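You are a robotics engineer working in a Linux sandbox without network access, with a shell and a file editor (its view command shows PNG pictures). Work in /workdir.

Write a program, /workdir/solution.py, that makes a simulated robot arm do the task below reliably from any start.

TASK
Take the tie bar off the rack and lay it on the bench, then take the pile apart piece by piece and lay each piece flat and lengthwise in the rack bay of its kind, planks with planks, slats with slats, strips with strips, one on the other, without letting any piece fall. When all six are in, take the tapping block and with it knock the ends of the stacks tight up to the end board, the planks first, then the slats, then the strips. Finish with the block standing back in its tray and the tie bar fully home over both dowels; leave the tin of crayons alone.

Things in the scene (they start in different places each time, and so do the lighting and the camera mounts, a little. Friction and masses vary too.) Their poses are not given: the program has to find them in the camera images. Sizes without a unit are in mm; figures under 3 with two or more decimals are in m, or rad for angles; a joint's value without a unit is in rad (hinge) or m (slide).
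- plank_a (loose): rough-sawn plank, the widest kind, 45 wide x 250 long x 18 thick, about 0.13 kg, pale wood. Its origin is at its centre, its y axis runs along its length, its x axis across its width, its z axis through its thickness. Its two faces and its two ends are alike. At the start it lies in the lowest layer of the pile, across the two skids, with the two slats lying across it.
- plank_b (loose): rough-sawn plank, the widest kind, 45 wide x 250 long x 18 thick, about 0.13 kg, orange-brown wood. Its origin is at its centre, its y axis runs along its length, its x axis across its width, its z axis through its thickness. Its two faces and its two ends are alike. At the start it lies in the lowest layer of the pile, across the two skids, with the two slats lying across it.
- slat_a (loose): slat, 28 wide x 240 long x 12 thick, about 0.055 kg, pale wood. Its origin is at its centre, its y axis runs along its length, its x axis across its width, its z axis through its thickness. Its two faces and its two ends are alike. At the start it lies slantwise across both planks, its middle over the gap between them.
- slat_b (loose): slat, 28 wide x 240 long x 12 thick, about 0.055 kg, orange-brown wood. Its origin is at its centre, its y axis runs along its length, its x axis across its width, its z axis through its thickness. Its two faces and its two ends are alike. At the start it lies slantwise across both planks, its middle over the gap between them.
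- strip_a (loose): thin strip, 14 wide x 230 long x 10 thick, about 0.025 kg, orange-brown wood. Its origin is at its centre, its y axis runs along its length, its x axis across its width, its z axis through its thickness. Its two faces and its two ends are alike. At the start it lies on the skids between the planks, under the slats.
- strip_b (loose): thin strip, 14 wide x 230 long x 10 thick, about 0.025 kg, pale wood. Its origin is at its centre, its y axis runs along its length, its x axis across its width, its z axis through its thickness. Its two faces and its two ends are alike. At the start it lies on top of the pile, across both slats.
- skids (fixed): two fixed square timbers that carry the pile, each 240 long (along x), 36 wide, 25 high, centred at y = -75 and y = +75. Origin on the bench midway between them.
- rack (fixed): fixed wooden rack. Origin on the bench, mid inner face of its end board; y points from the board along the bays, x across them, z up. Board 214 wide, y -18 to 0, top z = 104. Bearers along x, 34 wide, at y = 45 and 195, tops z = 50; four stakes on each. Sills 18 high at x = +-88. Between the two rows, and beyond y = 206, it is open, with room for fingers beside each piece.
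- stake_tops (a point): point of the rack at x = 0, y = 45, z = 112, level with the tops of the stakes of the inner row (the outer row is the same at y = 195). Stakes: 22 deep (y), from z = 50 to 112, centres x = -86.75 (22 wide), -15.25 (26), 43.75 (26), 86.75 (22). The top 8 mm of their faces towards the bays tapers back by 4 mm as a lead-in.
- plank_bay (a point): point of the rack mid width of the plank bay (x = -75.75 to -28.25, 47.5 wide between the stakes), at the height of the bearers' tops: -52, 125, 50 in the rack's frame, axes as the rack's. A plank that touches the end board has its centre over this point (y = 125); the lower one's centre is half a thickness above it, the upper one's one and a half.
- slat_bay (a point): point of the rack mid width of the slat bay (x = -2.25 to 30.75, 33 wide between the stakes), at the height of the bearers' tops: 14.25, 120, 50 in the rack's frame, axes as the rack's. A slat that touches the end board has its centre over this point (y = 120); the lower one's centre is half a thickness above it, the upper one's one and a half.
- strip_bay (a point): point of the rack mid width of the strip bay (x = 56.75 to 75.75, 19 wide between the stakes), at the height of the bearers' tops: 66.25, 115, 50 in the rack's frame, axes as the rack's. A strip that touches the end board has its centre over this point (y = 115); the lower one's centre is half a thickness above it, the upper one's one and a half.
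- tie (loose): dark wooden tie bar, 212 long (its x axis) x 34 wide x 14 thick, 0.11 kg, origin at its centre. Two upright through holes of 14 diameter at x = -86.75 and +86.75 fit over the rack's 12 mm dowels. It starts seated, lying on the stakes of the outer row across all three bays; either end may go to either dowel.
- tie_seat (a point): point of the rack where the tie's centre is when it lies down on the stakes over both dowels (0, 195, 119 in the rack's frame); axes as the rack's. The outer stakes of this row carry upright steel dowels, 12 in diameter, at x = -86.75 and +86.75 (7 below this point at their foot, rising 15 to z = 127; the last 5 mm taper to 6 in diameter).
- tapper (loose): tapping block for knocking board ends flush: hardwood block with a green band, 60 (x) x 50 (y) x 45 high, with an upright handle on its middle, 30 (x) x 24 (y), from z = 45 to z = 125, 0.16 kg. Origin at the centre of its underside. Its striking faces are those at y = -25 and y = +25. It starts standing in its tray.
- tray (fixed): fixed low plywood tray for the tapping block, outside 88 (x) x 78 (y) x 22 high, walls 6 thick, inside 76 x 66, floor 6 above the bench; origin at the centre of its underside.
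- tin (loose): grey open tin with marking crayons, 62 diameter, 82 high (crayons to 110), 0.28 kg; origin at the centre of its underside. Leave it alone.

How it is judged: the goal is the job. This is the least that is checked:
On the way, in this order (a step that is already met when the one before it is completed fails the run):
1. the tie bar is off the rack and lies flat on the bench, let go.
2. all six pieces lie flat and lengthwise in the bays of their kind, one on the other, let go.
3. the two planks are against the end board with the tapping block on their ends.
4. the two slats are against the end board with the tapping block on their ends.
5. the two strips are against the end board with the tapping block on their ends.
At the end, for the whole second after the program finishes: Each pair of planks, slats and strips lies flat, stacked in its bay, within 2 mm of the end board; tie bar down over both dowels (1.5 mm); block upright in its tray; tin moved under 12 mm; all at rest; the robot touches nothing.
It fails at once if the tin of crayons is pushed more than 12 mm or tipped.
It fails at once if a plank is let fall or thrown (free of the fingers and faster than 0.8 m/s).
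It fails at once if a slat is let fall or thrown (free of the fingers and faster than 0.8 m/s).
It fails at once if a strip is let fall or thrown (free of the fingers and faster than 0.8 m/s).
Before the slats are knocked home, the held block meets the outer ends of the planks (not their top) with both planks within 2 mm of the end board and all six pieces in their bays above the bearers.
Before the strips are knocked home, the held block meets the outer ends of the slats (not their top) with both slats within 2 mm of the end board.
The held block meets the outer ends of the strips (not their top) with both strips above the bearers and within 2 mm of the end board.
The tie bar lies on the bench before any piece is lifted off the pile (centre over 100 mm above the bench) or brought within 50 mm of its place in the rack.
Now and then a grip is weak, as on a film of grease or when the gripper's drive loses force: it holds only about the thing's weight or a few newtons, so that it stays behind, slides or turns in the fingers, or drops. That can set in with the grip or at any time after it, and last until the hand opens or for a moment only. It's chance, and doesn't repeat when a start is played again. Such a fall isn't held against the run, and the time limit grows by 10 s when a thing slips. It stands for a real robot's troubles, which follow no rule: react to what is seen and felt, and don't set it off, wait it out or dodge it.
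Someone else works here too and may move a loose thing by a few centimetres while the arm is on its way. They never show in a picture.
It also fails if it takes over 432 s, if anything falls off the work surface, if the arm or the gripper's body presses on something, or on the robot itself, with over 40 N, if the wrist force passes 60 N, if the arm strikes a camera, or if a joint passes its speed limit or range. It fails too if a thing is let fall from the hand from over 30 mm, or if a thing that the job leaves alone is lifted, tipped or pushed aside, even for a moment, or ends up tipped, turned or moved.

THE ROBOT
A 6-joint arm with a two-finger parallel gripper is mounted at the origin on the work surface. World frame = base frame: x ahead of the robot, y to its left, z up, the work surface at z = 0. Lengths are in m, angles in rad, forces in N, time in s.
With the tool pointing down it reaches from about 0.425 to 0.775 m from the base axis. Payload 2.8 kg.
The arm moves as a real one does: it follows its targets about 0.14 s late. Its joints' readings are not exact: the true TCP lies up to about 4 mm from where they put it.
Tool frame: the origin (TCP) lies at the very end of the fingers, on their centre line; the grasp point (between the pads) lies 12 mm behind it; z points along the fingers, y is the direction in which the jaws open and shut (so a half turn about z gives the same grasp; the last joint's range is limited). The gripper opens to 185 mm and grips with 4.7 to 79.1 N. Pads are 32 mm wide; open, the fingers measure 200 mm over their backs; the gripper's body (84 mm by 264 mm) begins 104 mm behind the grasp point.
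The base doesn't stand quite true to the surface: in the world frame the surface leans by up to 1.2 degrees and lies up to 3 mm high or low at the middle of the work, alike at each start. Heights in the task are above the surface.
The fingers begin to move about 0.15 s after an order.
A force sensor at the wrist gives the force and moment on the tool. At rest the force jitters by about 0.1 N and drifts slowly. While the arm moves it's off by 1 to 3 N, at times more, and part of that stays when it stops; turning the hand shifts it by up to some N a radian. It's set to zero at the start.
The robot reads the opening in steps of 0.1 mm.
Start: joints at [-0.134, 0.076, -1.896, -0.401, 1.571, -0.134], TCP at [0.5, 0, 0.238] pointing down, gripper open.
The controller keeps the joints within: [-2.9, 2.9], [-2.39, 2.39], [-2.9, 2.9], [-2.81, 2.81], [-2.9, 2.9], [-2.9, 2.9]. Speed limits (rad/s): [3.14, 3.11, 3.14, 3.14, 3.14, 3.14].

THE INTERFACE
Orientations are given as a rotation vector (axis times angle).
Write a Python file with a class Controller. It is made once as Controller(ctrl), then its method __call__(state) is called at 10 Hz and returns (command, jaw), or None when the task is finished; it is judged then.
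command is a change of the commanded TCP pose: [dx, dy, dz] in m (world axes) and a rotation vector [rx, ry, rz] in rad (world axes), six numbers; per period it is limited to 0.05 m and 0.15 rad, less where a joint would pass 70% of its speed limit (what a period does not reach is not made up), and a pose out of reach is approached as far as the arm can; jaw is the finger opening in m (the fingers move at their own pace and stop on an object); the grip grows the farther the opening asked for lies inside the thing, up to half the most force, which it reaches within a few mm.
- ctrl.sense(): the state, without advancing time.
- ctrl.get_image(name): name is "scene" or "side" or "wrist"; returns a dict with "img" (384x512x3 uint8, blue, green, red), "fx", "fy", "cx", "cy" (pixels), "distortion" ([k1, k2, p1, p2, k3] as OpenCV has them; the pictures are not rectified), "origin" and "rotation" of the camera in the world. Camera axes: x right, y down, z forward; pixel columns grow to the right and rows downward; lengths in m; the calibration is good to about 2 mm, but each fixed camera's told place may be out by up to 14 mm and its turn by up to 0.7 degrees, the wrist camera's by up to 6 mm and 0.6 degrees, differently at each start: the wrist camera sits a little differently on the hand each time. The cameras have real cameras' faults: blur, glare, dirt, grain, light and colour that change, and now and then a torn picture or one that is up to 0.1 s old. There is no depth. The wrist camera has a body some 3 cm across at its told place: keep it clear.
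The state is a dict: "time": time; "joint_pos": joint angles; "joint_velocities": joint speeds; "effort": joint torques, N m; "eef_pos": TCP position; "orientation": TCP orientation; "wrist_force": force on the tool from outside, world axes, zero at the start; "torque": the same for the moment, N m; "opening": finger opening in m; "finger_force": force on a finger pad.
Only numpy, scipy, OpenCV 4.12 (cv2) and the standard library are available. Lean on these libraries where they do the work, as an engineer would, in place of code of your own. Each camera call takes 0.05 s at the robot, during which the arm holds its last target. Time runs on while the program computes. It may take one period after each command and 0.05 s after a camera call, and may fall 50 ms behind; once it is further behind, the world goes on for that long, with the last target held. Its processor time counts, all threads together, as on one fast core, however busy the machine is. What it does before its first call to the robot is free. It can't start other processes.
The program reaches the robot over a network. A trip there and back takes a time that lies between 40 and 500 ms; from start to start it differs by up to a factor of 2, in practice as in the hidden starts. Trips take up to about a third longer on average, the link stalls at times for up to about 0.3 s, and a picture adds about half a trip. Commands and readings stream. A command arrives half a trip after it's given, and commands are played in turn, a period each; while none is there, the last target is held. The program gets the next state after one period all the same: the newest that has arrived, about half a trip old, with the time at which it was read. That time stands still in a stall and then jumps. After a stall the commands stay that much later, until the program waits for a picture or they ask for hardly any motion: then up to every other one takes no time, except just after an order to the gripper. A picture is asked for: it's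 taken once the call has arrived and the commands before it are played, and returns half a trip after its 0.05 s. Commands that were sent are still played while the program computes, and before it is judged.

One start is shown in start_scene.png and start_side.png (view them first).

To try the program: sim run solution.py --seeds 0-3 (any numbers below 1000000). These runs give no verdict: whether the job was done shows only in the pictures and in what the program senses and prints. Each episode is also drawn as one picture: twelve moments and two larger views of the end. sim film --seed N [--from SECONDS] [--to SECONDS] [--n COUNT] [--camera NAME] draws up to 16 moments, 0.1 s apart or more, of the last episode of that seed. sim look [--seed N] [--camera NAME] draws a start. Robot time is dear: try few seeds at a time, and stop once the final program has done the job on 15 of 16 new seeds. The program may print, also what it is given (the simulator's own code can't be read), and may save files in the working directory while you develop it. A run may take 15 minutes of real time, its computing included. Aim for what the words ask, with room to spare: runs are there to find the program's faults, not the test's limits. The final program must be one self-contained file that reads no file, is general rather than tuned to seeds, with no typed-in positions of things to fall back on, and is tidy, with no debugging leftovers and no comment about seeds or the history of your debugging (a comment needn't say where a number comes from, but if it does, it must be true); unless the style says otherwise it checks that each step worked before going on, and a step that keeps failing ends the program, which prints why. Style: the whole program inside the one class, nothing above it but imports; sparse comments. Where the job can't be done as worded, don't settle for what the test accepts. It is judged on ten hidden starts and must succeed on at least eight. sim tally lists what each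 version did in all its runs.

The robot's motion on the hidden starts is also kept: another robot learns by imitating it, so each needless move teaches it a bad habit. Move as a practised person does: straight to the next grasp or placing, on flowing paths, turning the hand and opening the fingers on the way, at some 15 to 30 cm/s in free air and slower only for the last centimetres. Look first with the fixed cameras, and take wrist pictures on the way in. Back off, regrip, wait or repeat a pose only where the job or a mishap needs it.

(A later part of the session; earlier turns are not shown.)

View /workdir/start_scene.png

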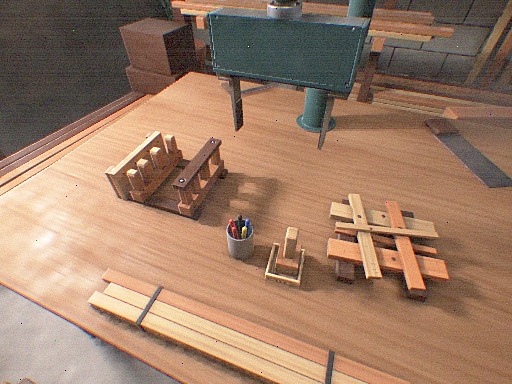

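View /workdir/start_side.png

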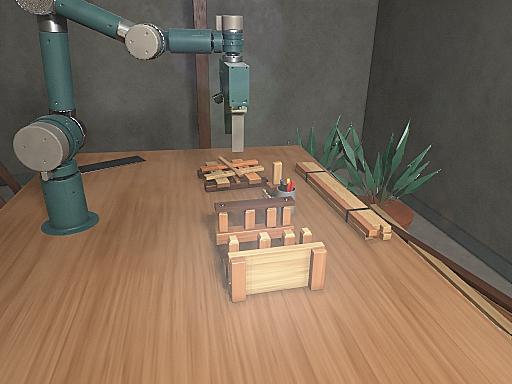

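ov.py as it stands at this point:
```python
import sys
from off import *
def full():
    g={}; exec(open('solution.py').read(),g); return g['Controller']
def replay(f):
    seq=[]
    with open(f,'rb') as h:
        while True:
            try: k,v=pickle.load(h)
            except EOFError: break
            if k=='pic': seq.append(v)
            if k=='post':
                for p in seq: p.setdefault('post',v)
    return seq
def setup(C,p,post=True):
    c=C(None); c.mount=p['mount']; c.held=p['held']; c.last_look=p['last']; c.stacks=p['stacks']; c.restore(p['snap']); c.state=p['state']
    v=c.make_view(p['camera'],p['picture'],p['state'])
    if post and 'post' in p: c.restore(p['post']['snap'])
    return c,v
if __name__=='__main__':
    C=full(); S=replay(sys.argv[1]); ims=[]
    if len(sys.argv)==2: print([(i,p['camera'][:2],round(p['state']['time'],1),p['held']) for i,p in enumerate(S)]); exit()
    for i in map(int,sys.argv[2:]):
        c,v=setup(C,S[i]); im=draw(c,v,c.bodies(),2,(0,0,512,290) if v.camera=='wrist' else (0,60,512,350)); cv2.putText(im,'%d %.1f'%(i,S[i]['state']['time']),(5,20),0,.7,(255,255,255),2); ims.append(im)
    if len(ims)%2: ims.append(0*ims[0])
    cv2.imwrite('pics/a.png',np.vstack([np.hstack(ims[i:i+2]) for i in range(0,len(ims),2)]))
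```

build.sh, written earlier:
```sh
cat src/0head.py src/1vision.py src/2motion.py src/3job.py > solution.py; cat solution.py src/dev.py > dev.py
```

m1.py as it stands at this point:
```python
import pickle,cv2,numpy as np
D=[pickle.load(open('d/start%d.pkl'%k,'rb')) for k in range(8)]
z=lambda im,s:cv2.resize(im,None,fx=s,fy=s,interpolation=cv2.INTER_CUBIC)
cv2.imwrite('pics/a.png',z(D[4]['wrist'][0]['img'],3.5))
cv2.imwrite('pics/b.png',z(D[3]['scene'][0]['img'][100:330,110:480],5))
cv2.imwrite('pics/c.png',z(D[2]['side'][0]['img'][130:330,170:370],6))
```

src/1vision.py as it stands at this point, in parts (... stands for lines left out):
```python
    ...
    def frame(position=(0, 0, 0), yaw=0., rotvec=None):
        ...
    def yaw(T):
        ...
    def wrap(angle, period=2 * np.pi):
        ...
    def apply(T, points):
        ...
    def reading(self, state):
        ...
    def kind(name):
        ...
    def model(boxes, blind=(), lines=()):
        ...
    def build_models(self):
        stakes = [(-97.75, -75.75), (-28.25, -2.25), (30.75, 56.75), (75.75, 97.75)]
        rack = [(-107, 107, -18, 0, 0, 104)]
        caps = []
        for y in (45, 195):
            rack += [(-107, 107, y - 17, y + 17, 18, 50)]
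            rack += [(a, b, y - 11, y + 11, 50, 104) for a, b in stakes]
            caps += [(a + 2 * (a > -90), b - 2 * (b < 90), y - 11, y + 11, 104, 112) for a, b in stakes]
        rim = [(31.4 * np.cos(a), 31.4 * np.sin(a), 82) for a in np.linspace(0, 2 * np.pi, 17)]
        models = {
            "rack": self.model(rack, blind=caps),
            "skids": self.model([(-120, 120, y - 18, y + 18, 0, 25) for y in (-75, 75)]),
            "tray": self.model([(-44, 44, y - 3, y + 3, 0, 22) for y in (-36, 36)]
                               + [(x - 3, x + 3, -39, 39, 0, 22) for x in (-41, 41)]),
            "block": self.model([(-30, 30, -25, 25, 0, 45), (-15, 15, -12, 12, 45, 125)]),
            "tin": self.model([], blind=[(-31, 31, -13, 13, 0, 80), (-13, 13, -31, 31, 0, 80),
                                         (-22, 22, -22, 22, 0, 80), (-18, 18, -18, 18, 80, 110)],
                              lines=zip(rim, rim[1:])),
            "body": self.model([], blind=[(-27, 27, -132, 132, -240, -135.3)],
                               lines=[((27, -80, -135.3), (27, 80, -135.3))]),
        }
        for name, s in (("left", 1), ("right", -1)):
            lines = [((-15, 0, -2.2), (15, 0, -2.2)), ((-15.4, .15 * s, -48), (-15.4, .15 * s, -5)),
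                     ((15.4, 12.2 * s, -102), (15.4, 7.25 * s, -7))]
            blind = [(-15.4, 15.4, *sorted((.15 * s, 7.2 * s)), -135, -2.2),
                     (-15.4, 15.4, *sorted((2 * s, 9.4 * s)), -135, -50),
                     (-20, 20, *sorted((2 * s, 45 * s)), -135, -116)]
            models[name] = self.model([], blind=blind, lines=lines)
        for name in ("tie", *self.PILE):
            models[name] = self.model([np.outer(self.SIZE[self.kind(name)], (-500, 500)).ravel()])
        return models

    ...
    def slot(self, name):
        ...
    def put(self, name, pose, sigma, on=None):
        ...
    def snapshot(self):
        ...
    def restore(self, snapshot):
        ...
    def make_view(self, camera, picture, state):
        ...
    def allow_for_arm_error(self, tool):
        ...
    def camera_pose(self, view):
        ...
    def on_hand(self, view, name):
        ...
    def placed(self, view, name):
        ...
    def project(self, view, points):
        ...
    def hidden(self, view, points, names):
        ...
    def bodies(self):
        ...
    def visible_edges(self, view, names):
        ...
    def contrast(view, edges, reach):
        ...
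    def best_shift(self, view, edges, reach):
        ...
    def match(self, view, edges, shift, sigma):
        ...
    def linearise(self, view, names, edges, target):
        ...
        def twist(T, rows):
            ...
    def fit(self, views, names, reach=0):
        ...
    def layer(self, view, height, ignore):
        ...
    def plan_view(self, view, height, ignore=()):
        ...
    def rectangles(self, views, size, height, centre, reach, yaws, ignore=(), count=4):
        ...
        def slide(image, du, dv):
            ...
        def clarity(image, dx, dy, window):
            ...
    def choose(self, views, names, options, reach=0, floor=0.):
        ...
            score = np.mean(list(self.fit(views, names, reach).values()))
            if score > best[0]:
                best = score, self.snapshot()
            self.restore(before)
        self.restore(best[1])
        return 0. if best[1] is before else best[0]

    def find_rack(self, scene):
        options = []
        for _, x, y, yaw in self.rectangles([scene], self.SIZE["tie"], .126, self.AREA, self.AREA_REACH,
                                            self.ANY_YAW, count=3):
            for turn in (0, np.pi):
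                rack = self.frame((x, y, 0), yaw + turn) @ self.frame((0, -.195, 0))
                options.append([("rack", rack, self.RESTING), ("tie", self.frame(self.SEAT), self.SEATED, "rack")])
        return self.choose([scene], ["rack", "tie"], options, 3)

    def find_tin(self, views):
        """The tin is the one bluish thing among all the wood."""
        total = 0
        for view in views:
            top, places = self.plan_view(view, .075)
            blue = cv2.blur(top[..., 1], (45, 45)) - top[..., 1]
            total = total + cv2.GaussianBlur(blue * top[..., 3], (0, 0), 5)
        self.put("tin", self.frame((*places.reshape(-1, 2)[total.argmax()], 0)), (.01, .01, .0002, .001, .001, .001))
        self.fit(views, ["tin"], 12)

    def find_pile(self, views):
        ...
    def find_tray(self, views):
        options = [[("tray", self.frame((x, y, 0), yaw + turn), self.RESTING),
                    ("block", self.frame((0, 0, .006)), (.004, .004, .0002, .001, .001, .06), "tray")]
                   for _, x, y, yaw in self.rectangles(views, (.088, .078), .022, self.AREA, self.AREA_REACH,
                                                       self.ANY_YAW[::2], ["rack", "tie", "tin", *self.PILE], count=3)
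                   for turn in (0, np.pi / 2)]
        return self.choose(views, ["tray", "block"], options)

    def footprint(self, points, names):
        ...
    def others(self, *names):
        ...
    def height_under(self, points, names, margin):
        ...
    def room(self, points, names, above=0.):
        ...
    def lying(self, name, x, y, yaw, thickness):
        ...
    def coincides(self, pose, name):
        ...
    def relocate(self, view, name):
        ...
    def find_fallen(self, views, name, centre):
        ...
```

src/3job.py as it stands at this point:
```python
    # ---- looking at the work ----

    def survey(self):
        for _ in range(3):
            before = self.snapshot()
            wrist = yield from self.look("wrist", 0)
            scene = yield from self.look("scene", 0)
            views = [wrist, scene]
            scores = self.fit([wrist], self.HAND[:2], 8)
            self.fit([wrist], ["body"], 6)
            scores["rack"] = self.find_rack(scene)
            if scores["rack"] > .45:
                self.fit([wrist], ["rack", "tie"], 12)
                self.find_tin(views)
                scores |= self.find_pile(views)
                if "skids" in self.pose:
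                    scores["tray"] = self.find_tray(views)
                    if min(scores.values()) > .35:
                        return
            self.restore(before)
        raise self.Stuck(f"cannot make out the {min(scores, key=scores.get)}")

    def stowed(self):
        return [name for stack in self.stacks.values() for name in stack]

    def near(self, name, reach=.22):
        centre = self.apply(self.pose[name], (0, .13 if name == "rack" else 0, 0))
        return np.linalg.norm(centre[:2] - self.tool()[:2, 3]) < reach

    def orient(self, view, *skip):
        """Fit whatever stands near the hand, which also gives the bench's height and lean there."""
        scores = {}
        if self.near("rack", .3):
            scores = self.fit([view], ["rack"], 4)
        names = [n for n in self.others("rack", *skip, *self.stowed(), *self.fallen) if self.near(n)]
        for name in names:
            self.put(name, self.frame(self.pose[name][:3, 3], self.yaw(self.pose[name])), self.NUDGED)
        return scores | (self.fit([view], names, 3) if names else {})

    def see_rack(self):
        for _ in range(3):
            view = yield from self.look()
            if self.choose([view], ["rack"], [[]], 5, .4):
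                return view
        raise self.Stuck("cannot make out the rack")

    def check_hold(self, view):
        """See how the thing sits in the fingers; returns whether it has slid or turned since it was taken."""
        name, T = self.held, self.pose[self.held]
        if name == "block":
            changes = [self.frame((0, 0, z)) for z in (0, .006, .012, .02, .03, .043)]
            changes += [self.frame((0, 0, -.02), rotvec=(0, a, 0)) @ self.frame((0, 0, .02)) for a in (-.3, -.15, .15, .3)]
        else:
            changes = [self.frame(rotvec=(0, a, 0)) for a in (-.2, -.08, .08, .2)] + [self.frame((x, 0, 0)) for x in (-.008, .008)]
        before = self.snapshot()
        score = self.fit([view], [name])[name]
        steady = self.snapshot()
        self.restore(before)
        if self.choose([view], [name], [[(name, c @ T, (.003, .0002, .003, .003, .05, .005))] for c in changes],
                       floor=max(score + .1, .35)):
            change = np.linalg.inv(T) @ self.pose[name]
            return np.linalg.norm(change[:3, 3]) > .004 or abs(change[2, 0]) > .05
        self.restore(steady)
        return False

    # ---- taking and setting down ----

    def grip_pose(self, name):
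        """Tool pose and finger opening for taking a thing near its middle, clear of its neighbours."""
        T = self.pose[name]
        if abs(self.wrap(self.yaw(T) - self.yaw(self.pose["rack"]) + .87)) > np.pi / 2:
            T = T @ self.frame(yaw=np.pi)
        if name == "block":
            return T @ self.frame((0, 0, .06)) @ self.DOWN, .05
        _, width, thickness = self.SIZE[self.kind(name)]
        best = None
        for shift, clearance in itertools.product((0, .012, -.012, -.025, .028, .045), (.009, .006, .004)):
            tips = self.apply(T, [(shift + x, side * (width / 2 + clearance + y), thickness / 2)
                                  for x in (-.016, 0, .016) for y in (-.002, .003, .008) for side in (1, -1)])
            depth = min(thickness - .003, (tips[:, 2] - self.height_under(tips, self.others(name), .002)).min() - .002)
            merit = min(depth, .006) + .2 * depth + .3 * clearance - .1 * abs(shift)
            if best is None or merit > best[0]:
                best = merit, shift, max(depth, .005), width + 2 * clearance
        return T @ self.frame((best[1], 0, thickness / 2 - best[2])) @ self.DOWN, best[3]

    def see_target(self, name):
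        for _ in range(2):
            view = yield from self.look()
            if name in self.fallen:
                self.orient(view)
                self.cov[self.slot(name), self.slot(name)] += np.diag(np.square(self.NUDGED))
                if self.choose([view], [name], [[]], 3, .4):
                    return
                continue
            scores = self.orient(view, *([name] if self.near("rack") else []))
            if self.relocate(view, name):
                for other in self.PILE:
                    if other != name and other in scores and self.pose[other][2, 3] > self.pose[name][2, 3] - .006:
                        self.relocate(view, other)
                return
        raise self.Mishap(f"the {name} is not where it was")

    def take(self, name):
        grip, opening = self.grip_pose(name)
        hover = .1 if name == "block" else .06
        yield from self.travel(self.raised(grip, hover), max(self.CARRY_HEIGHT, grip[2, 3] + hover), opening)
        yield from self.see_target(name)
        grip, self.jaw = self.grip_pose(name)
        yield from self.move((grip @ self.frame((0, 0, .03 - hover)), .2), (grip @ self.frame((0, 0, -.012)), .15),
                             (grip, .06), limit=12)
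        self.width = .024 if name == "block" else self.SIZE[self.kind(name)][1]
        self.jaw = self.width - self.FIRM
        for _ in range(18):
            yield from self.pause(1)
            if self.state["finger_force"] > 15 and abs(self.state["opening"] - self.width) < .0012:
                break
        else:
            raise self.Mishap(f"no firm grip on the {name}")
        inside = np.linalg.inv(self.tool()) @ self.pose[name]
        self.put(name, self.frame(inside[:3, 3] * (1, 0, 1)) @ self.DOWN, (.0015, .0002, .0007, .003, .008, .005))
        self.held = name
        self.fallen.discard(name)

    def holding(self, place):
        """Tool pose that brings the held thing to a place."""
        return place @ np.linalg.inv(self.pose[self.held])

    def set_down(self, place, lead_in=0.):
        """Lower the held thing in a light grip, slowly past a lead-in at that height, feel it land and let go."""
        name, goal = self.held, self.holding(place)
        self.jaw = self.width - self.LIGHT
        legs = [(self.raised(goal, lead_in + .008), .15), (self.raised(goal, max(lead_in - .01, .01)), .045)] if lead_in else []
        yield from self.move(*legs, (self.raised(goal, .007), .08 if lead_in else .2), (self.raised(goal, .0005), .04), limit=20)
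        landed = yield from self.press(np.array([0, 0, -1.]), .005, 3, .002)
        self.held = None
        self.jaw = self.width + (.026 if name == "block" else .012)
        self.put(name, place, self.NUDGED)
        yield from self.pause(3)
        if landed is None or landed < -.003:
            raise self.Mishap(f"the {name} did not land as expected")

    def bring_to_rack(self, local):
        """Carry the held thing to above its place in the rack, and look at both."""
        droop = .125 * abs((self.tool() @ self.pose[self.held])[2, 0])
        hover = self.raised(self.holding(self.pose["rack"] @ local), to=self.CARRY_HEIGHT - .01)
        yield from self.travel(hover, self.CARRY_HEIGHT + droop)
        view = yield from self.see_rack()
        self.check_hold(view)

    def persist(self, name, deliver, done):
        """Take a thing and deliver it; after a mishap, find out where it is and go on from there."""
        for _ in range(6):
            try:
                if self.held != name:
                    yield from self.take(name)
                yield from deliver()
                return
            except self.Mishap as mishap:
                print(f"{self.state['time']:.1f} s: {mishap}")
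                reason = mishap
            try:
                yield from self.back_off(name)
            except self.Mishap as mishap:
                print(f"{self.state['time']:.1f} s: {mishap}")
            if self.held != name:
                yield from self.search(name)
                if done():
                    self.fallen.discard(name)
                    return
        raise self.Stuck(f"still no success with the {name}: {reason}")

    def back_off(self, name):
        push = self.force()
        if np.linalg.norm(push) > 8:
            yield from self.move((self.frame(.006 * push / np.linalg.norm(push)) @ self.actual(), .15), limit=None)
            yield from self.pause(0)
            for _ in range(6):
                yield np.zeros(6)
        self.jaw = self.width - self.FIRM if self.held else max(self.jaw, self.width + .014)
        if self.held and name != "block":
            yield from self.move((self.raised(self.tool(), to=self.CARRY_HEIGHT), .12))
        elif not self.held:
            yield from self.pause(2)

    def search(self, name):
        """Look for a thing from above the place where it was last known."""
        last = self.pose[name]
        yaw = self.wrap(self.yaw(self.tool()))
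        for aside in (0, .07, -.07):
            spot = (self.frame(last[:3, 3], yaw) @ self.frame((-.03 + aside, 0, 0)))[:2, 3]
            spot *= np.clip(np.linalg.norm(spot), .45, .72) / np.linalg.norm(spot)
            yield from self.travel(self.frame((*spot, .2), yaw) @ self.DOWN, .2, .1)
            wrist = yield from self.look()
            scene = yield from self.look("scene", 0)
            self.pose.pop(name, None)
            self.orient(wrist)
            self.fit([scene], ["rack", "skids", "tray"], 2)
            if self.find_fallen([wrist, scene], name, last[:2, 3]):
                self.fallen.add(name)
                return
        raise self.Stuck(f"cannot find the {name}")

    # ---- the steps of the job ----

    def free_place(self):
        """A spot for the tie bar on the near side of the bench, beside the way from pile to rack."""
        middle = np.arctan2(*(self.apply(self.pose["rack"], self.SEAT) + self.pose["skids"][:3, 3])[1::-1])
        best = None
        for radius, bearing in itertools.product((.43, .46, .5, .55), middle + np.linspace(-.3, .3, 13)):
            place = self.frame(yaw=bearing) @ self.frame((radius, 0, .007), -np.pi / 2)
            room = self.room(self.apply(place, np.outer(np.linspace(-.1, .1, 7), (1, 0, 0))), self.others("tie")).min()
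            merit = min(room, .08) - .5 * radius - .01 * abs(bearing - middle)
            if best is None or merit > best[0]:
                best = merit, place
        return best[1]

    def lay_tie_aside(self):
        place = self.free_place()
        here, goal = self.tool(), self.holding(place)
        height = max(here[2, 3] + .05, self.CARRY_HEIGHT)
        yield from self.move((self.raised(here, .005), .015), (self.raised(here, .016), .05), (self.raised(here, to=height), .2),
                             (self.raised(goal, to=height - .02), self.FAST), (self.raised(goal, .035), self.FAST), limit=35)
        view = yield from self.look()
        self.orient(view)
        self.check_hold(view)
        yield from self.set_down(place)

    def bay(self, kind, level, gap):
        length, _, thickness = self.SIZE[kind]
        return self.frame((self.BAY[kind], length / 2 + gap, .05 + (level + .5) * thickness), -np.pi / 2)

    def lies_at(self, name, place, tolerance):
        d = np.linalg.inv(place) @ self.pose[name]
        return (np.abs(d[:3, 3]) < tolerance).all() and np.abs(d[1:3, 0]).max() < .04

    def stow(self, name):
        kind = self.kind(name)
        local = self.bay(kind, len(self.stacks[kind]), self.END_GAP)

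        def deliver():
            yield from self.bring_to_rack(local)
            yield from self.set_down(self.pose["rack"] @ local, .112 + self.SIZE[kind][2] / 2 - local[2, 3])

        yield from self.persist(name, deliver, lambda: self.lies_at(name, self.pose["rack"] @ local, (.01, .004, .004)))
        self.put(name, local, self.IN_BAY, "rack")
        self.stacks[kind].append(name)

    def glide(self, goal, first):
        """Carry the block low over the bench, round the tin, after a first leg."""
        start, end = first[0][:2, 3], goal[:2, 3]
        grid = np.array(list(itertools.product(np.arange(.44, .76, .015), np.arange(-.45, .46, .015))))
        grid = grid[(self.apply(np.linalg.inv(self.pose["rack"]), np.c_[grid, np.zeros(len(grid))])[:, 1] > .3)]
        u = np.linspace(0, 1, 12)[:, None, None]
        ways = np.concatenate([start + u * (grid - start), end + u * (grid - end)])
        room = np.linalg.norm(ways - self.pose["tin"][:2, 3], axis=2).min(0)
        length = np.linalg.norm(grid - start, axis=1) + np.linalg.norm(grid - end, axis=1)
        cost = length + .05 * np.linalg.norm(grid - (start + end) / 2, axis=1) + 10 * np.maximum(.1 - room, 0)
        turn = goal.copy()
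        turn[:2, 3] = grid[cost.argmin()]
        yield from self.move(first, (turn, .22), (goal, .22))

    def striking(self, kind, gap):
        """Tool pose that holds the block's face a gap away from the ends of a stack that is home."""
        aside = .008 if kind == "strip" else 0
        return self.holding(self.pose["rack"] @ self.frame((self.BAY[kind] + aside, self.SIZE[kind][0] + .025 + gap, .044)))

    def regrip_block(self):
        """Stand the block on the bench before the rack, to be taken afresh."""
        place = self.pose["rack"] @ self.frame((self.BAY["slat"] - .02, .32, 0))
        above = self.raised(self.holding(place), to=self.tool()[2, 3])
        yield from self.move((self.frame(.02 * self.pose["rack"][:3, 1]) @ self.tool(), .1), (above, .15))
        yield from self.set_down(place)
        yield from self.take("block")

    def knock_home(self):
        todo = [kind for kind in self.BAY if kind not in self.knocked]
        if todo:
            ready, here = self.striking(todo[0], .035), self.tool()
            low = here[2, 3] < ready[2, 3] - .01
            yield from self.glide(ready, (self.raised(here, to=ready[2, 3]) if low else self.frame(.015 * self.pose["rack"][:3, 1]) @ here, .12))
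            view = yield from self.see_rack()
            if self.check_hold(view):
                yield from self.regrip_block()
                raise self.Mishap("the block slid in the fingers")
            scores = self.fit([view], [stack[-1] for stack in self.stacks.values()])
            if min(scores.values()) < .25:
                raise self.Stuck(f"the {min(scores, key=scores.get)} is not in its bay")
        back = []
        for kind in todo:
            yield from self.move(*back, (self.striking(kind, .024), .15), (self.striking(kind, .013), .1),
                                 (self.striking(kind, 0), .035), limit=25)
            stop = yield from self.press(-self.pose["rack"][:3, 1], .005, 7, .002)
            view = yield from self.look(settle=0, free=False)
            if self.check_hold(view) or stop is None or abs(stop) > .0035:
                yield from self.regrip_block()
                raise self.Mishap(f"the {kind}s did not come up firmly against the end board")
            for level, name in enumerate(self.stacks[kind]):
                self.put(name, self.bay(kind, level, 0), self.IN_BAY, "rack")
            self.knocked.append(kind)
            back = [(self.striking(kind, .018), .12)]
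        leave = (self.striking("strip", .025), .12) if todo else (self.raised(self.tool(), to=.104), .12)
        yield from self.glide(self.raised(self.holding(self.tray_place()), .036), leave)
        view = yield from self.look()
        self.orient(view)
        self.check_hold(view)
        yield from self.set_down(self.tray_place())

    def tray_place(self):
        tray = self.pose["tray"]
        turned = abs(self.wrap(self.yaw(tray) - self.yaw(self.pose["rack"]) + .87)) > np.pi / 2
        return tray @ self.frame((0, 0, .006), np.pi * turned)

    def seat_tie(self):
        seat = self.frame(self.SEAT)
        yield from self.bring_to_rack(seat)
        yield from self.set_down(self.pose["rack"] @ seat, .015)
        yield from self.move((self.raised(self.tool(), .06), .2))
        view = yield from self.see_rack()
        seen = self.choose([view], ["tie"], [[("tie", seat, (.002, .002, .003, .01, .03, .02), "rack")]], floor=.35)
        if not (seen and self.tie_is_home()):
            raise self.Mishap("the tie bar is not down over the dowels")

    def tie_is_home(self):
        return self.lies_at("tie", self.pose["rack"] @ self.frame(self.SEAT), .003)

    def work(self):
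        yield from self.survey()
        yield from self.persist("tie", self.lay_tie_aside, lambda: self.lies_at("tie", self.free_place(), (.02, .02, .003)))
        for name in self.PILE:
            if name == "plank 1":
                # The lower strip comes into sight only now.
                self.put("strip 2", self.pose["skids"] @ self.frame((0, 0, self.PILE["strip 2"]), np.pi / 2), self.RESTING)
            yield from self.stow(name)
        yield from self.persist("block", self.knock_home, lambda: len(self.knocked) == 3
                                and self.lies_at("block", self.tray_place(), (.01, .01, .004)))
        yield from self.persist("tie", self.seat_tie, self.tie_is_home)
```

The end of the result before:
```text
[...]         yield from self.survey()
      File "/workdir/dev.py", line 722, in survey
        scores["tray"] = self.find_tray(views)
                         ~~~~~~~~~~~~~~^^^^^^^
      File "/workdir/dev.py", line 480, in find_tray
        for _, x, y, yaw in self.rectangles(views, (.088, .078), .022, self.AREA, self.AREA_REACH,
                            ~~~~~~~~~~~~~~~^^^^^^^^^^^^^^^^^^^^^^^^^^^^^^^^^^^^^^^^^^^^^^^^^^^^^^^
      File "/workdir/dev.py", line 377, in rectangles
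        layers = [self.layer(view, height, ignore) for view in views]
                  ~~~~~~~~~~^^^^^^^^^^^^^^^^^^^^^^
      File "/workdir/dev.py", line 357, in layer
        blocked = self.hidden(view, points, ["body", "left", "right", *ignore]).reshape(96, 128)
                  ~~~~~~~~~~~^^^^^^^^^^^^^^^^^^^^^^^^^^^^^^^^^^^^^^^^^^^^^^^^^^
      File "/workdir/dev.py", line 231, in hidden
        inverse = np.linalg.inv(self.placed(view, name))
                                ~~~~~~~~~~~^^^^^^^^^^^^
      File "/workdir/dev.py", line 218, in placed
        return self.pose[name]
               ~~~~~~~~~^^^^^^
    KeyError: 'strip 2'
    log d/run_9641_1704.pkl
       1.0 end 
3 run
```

```bash
cd /workdir; sed -i 's/self.ANY_YAW\[::2\], \["rack", "tie", "tin", \*self.PILE\], count=3)/self.ANY_YAW[::2], self.others(), count=3)/' src/1vision.py; sh build.sh; wc -l src/*
cat > t4.py <<'E'
from ov import *
import glob
C=full(); ims=[]
class F:
    def __init__(s,P,st): s.P=P; s.st=st
    def get_image(s,n): return s.P[n]
    def sense(s): return s.st
data=[]
if len(sys.argv)>1:
  for f in sys.argv[1:]:
    S=replay(f); data.append(({p['camera']:p['picture'] for p in S[:2]},S[0]['state']))
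else:
  for k in range(8):
    d=pickle.load(open('d/start%d.pkl'%k,'rb')); data.append(({n:d[n][0] for n in ('scene','wrist')},d['st']))
for P,st in data:
    c=C(F(P,st)); t=time.time(); list(c.survey()); t=time.time()-t
    v=c.make_view('wrist',P['wrist'],st); b=c.snapshot()
    sc=c.fit([v],c.bodies()); c.restore(b)
    print('%.1f'%t,{a:round(float(b),2) for a,b in sc.items()},show(c.pose['tray'])[[0,1,5]],show(c.pose['block'])[[0,1,5]],show(c.pose['tin'])[:2],show(c.free_place())[[0,1,5]])
    ims.append(draw(c,v,c.bodies(),3,(0,15,320,235)))
ims+=[0*ims[0]]*(-len(ims)%2)
cv2.imwrite('pics/a.png',np.vstack([np.hstack(ims[i:i+2]) for i in range(0,len(ims),2)]))
E
python3 t4.py
```

View /workdir/pics/a.png

```text
   78 src/0head.py
  495 src/1vision.py
  132 src/2motion.py
  336 src/3job.py
   55 src/dev.py
 1096 total
2.1 {'rack': 0.63, 'skids': 0.44, 'tray': 0.67, 'block': 0.5, 'tin': 0.46, 'body': 0.76, 'left': 0.66, 'right': 0.78, 'tie': 0.82, 'strip 1': 0.56, 'slat 1': 0.52, 'slat 2': 0.54, 'plank 1': 0.63, 'plank 2': 0.51} [667.42  85.21   2.59] [664.31  85.13   1.02] [669.95 -22.43] [429.49 -20.9  -92.79]
2.0 {'rack': 0.61, 'skids': 0.41, 'tray': 0.63, 'block': 0.51, 'tin': 0.36, 'body': 0.8, 'left': 0.75, 'right': 0.78, 'tie': 0.72, 'strip 1': 0.75, 'slat 1': 0.76, 'slat 2': 0.6, 'plank 1': 0.71, 'plank 2': 0.71} [677.15  83.41   5.04] [679.01  85.81   8.62] [665.09 -31.91] [429.23 -25.73 -93.43]
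2.1 {'rack': 0.54, 'skids': 0.47, 'tray': 0.68, 'block': 0.47, 'tin': 0.39, 'body': 0.76, 'left': 0.77, 'right': 0.82, 'tie': 0.77, 'strip 1': 0.72, 'slat 1': 0.57, 'slat 2': 0.61, 'plank 1': 0.77, 'plank 2': 0.5} [673.02  88.2   11.42] [673.42  87.08   8.36] [664.65 -24.14] [429.32 -24.22 -93.23]
2.3 {'rack': 0.72, 'skids': 0.46, 'tray': 0.55, 'block': 0.49, 'tin': 0.33, 'body': 0.79, 'left': 0.8, 'right': 0.82, 'tie': 0.79, 'strip 1': 0.79, 'slat 1': 0.57, 'slat 2': 0.58, 'plank 1': 0.76, 'plank 2': 0.75} [666.77  83.59   9.6 ] [669.47  80.09  10.76] [663.65 -28.56] [428.85 -31.37 -94.18]
2.4 {'rack': 0.76, 'skids': 0.51, 'tray': 0.42, 'block': 0.32, 'tin': 0.5, 'body': 0.79, 'left': 0.86, 'right': 0.83, 'tie': 0.81, 'strip 1': 0.71, 'slat 1': 0.55, 'slat 2': 0.56, 'plank 1': 0.74, 'plank 2': 0.7} [680.24  79.08  10.05] [676.74  81.21   7.56] [661.21 -25.86] [429.28 -24.91 -93.32]
2.3 {'rack': 0.66, 'skids': 0.44, 'tray': 0.6, 'block': 0.43, 'tin': 0.35, 'body': 0.81, 'left': 0.78, 'right': 0.85, 'tie': 0.79, 'strip 1': 0.77, 'slat 1': 0.57, 'slat 2': 0.59, 'plank 1': 0.77, 'plank 2': 0.58} [673.61 -35.51  -2.23] [668.47 -38.65  -1.47] [665.08  62.07] [429.76 -14.39 -91.92]
2.7 {'rack': 0.65, 'skids': 0.49, 'tray': 0.64, 'block': 0.48, 'tin': 0.44, 'body': 0.77, 'left': 0.83, 'right': 0.82, 'tie': 0.78, 'strip 1': 0.59, 'slat 1': 0.61, 'slat 2': 0.55, 'plank 1': 0.7, 'plank 2': 0.66} [677.73  76.22  -3.77] [676.19  75.52  -6.67] [665.59 -22.95] [428.92 -30.46 -94.06]
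2.8 {'rack': 0.66, 'skids': 0.49, 'tray': 0.58, 'block': 0.49, 'tin': 0.44, 'body': 0.77, 'left': 0.82, 'right': 0.82, 'tie': 0.84, 'strip 1': 0.78, 'slat 1': 0.6, 'slat 2': 0.56, 'plank 1': 0.8, 'plank 2': 0.66} [671.54  83.45  -7.32] [673.39  84.06  -5.3 ] [657.11 -25.3 ] [429.48 -21.19 -92.82]
```

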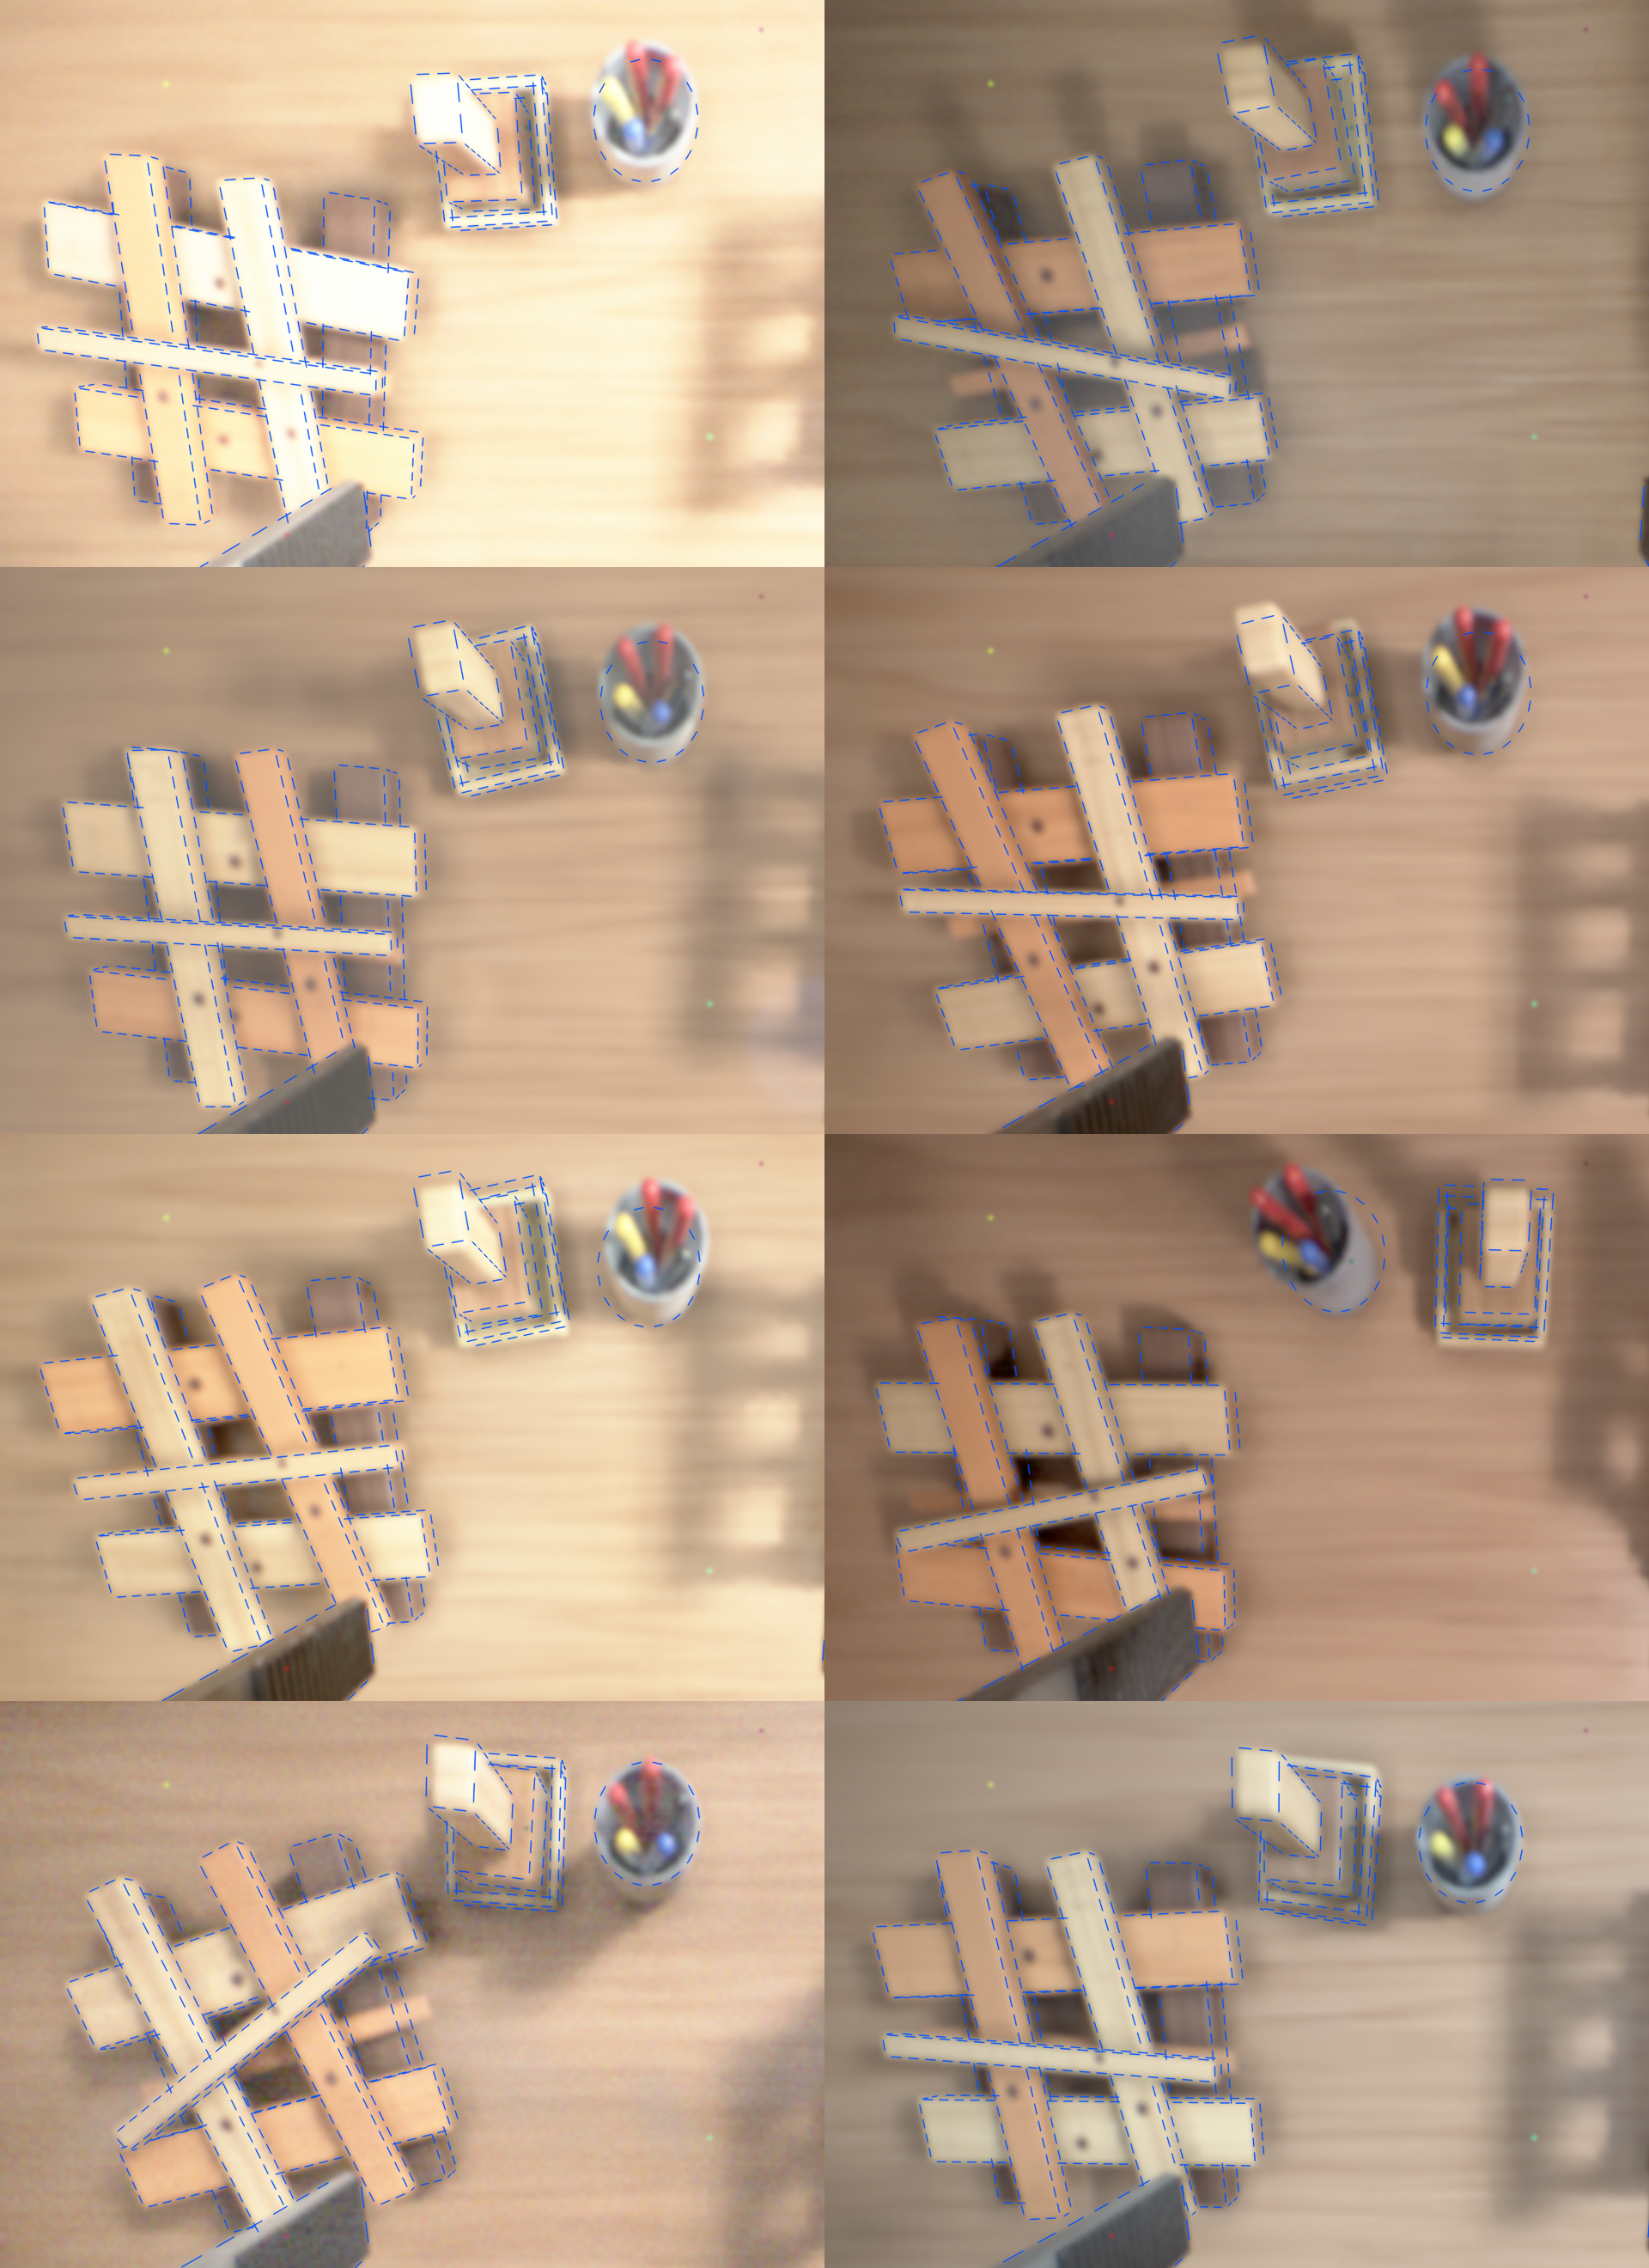

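```bash
cd /workdir; python3 - <<'E'
s=open('src/1vision.py').read()
s=s.replace('''        rim = [(31.4 * np.cos(a), 31.4 * np.sin(a), 82) for a in np.linspace(0, 2 * np.pi, 17)]
''','''        ring = [(31.4 * np.cos(a), 31.4 * np.sin(a)) for a in np.linspace(0, 2 * np.pi, 17)]
''').replace("lines=zip(rim, rim[1:])","lines=[((*p, z), (*q, z)) for p, q in zip(ring, ring[1:]) for z in (0, 82)]")
s=s.replace('''        self.fit(views, ["tin"], 12)
''','''        self.shake(views, "tin", .01, 3)
''').replace("(.01, .01, .0002, .001, .001, .001))","self.RESTING)")
s=s.replace('''    def find_rack(''','''    def shake(self, views, name, step, reach=0):
        """Fit from starts all round, for things whose close parallel edges are easily mixed up."""
        T = self.pose[name]
        return self.choose(views, [name], [[(name, T @ self.frame((x, y, 0)), self.NUDGED)]
                                           for x, y in itertools.product((-step, 0, step), repeat=2)], reach)

    def find_rack(''')
open('src/1vision.py','w').write(s)
s=open('src/3job.py').read()
s=s.replace('''            if self.relocate(view, name):
''','''            if name == "block":
                self.shake([view], "tray", .005)
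            if self.relocate(view, name):
''')
s=s.replace('''        self.orient(view)
        self.check_hold(view)
        yield from self.set_down(self.tray_place())''','''        self.orient(view, "tray")
        self.shake([view], "tray", .004)
        self.check_hold(view)
        yield from self.set_down(self.tray_place())''')
open('src/3job.py','w').write(s)
E
sh build.sh; python3 t4.py | sed 's/.*} //'; sim run dev.py --seeds 0-2
```

```text
[666.62  84.81   2.97] [663.53  85.45   3.06] [675.88 -22.13] [429.47 -21.29 -92.84]
[676.51  84.11   6.18] [678.67  85.38   8.49] [670.73 -30.72] [429.21 -26.06 -93.47]
[672.28  87.97  11.28] [672.8   86.98   8.15] [671.82 -23.85] [429.31 -24.34 -93.24]
[666.4   83.21   9.62] [668.9   79.73  10.75] [666.42 -28.58] [428.83 -31.7  -94.23]
[674.74  76.57   7.03] [672.77  80.09   7.59] [668.12 -37.78] [429.24 -25.52 -93.4 ]
[672.79 -36.36  -1.96] [667.54 -39.99  -2.04] [677.2   81.54] [429.73 -15.28 -92.04]
[677.78  75.87  -3.62] [675.69  74.55  -6.97] [665.91 -23.53] [428.9  -30.73 -94.1 ]
[670.8   83.21  -7.39] [672.62  83.8   -5.44] [659.25 -24.54] [429.47 -21.31 -92.84]
seed 0: stopped at 53.48 s: the force at the wrist passed 60 N (53.48 s, 7.02 s of it while the program computed)
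  peaks (forces smoothed over 0.04 s; joint_speed as a share of its limit): {'wrist_N': 61.95, 'joint_speed': 0.49}
  printed:
    log d/run_9943_1380.pkl
    24.9 s: the hand met 31 N where the way should be free
      30.8 found slat 1 0.66 [526. 237.  50.] [ 2.9 -0.3 -0.5] from [526. 238.] cpu 3.2
    44.0 s: the hand met 33 N where the way should be free
      47.9 found slat 1 0.78 [ 587. -313.   56.] [84.8  1.7 -0.2] from [ 557. -293.] cpu 3.5
seed 1: ran (139.47 s, 8.35 s of it while the program computed)
  peaks (forces smoothed over 0.04 s; joint_speed as a share of its limit): {'wrist_N': 34.1, 'joint_speed': 0.48}
  printed:
    log d/run_9818_1609.pkl
       4.5 see tie 0.71 moved [-22.2  -0.   -0. ] -0.4
    11.4 s: the hand met 30 N where the way should be free
      15.2 found tie 0.78 [427. -50.   8.] [86.5 -0.4 -0.5] from [429. -26.] cpu 2.7
      63.1 see strip 2 0.63 moved [-0.3  4.7  0. ] 5.5
      68.4 hold plank 1 False [-0.1 -0.2 -3.7] [0.  1.2 0.1]
    82.8 s: the hand met 36 N where the way should be free
      86.3 found plank 2 0.86 [ 465. -276.   77.] [-84.2  -0.3  -1.7] from [ 464. -276.] cpu 2.4
     101.5 see block 0.49 moved [27.8  1.1  0. ] 0.0
     106.4 hold block True [-11.4   0.3   1. ] [-0.2  8.2  0.1]
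     110.8 see block 0.50 moved [-27.8  -1.9  -0. ] 3.2
    112.9 s: the block slid in the fingers
     129.8 see tie 0.47 moved [  5.4 -10.3   0. ] -6.4
     138.0 end  | tiee -1.3 F15/22 ff16 | tiee -1.0 F30/14 ff16 | str1 0.0 F28/6 ff14 | sla1 -0.1 F10/11 ff15 | sla2 -0.2 F11/10 ff15 | pla1 1.7 F10/4 ff16 | pla2 -0.9 F14/10 ff16 | str2 -0.3 F36/8 ff14 | blok -2.1 F10/15 ff9 | blok -1.2 F19/9 ff39 | blok -0.8 F13/9 ff39 | blok -0.6 F10/9 ff39 | blok 0.1 F9/8 ff21 | tiee 1.4 F9/6 ff16
seed 2: ran (177.47 s, 17.76 s of it while the program computed)
  peaks (forces smoothed over 0.04 s; joint_speed as a share of its limit): {'wrist_N': 42.56, 'joint_speed': 0.48}
  printed:
    log d/run_9641_1704.pkl
      53.5 see strip 2 0.72 moved [-7.9 -0.3 -0. ] 0.2
    61.8 s: the hand met 42 N where the way should be free
      65.6 found plank 1 0.80 [ 477. -282.   58.] [-94.4  -0.2  -1.2] from [ 476. -282.] cpu 2.6
    78.5 s: the hand met 38 N where the way should be free
      82.3 found plank 2 0.79 [ 477. -282.   76.] [-94.3   0.   -1.4] from [ 476. -282.] cpu 2.3
      98.9 see block 0.42 moved [27.3  1.2 -0. ] 1.7
     115.3 see block 0.57 moved [-27.6   0.5  -0. ] -4.6
    117.5 s: the slats did not come up firmly against the end board
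     133.7 see tie 0.00 moved [ 0. -0.  0.] 0.0
     134.7 see tie 0.00 moved [-0.  0.  0.] -0.0
    134.7 s: the tie is not where it was
     137.9 found tie 0.70 [428. -25.   6.] [86.3 -0.6  0.7] from [427. -25.] cpu 2.5
    142.2 s: the tie is not where it was
     145.1 found tie 0.73 [429. -24.   7.] [86.3 -0.5  0.7] from [429. -25.] cpu 2.6
    149.5 s: the tie is not where it was
     152.6 found tie 0.71 [428. -25.   7.] [86.2 -0.8  1. ] from [429. -24.] cpu 2.4
    156.9 s: the tie is not where it was
     159.8 found tie 0.72 [429. -24.   8.] [86.3 -0.5  0.7] from [428. -25.] cpu 2.3
    164.1 s: the tie is not where it was
     167.0 found tie 0.71 [428. -26.   7.] [86.1 -1.1  1.2] from [429. -24.] cpu 2.6
    171.3 s: the tie is not where it was
     174.4 found tie 0.73 [429. -24.   8.] [86.4 -0.5  0.9] from [429. -25.] cpu 2.9
    Stopped at 174.4 s: still no success with the tie: the tie is not where it was
     174.4 end  | tiee -0.2 F17/18 ff15 | str1 -0.0 F22/9 ff13 | sla1 0.1 F9/8 ff15 | sla2 -0.8 F9/9 ff14 | pla1 -1.1 F13/37 ff16 | pla2 -0.8 F42/31 ff16 | str2 -1.5 F38/13 ff13 | blok -0.4 F16/10 ff40 | blok -6.8 F10/21 ff41 | blok 0.9 F9/7 ff8 | blok -0.5 F10/8 ff40 | blok -0.3 F8/8 ff40 | blok -0.4 F8/7 ff17
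seed 0 drawn, picture: /workdir/pics/film_21_0.png
seed 1 drawn, picture: /workdir/pics/film_21_1.png
seed 2 drawn, picture: /workdir/pics/film_21_2.png
3 run
```

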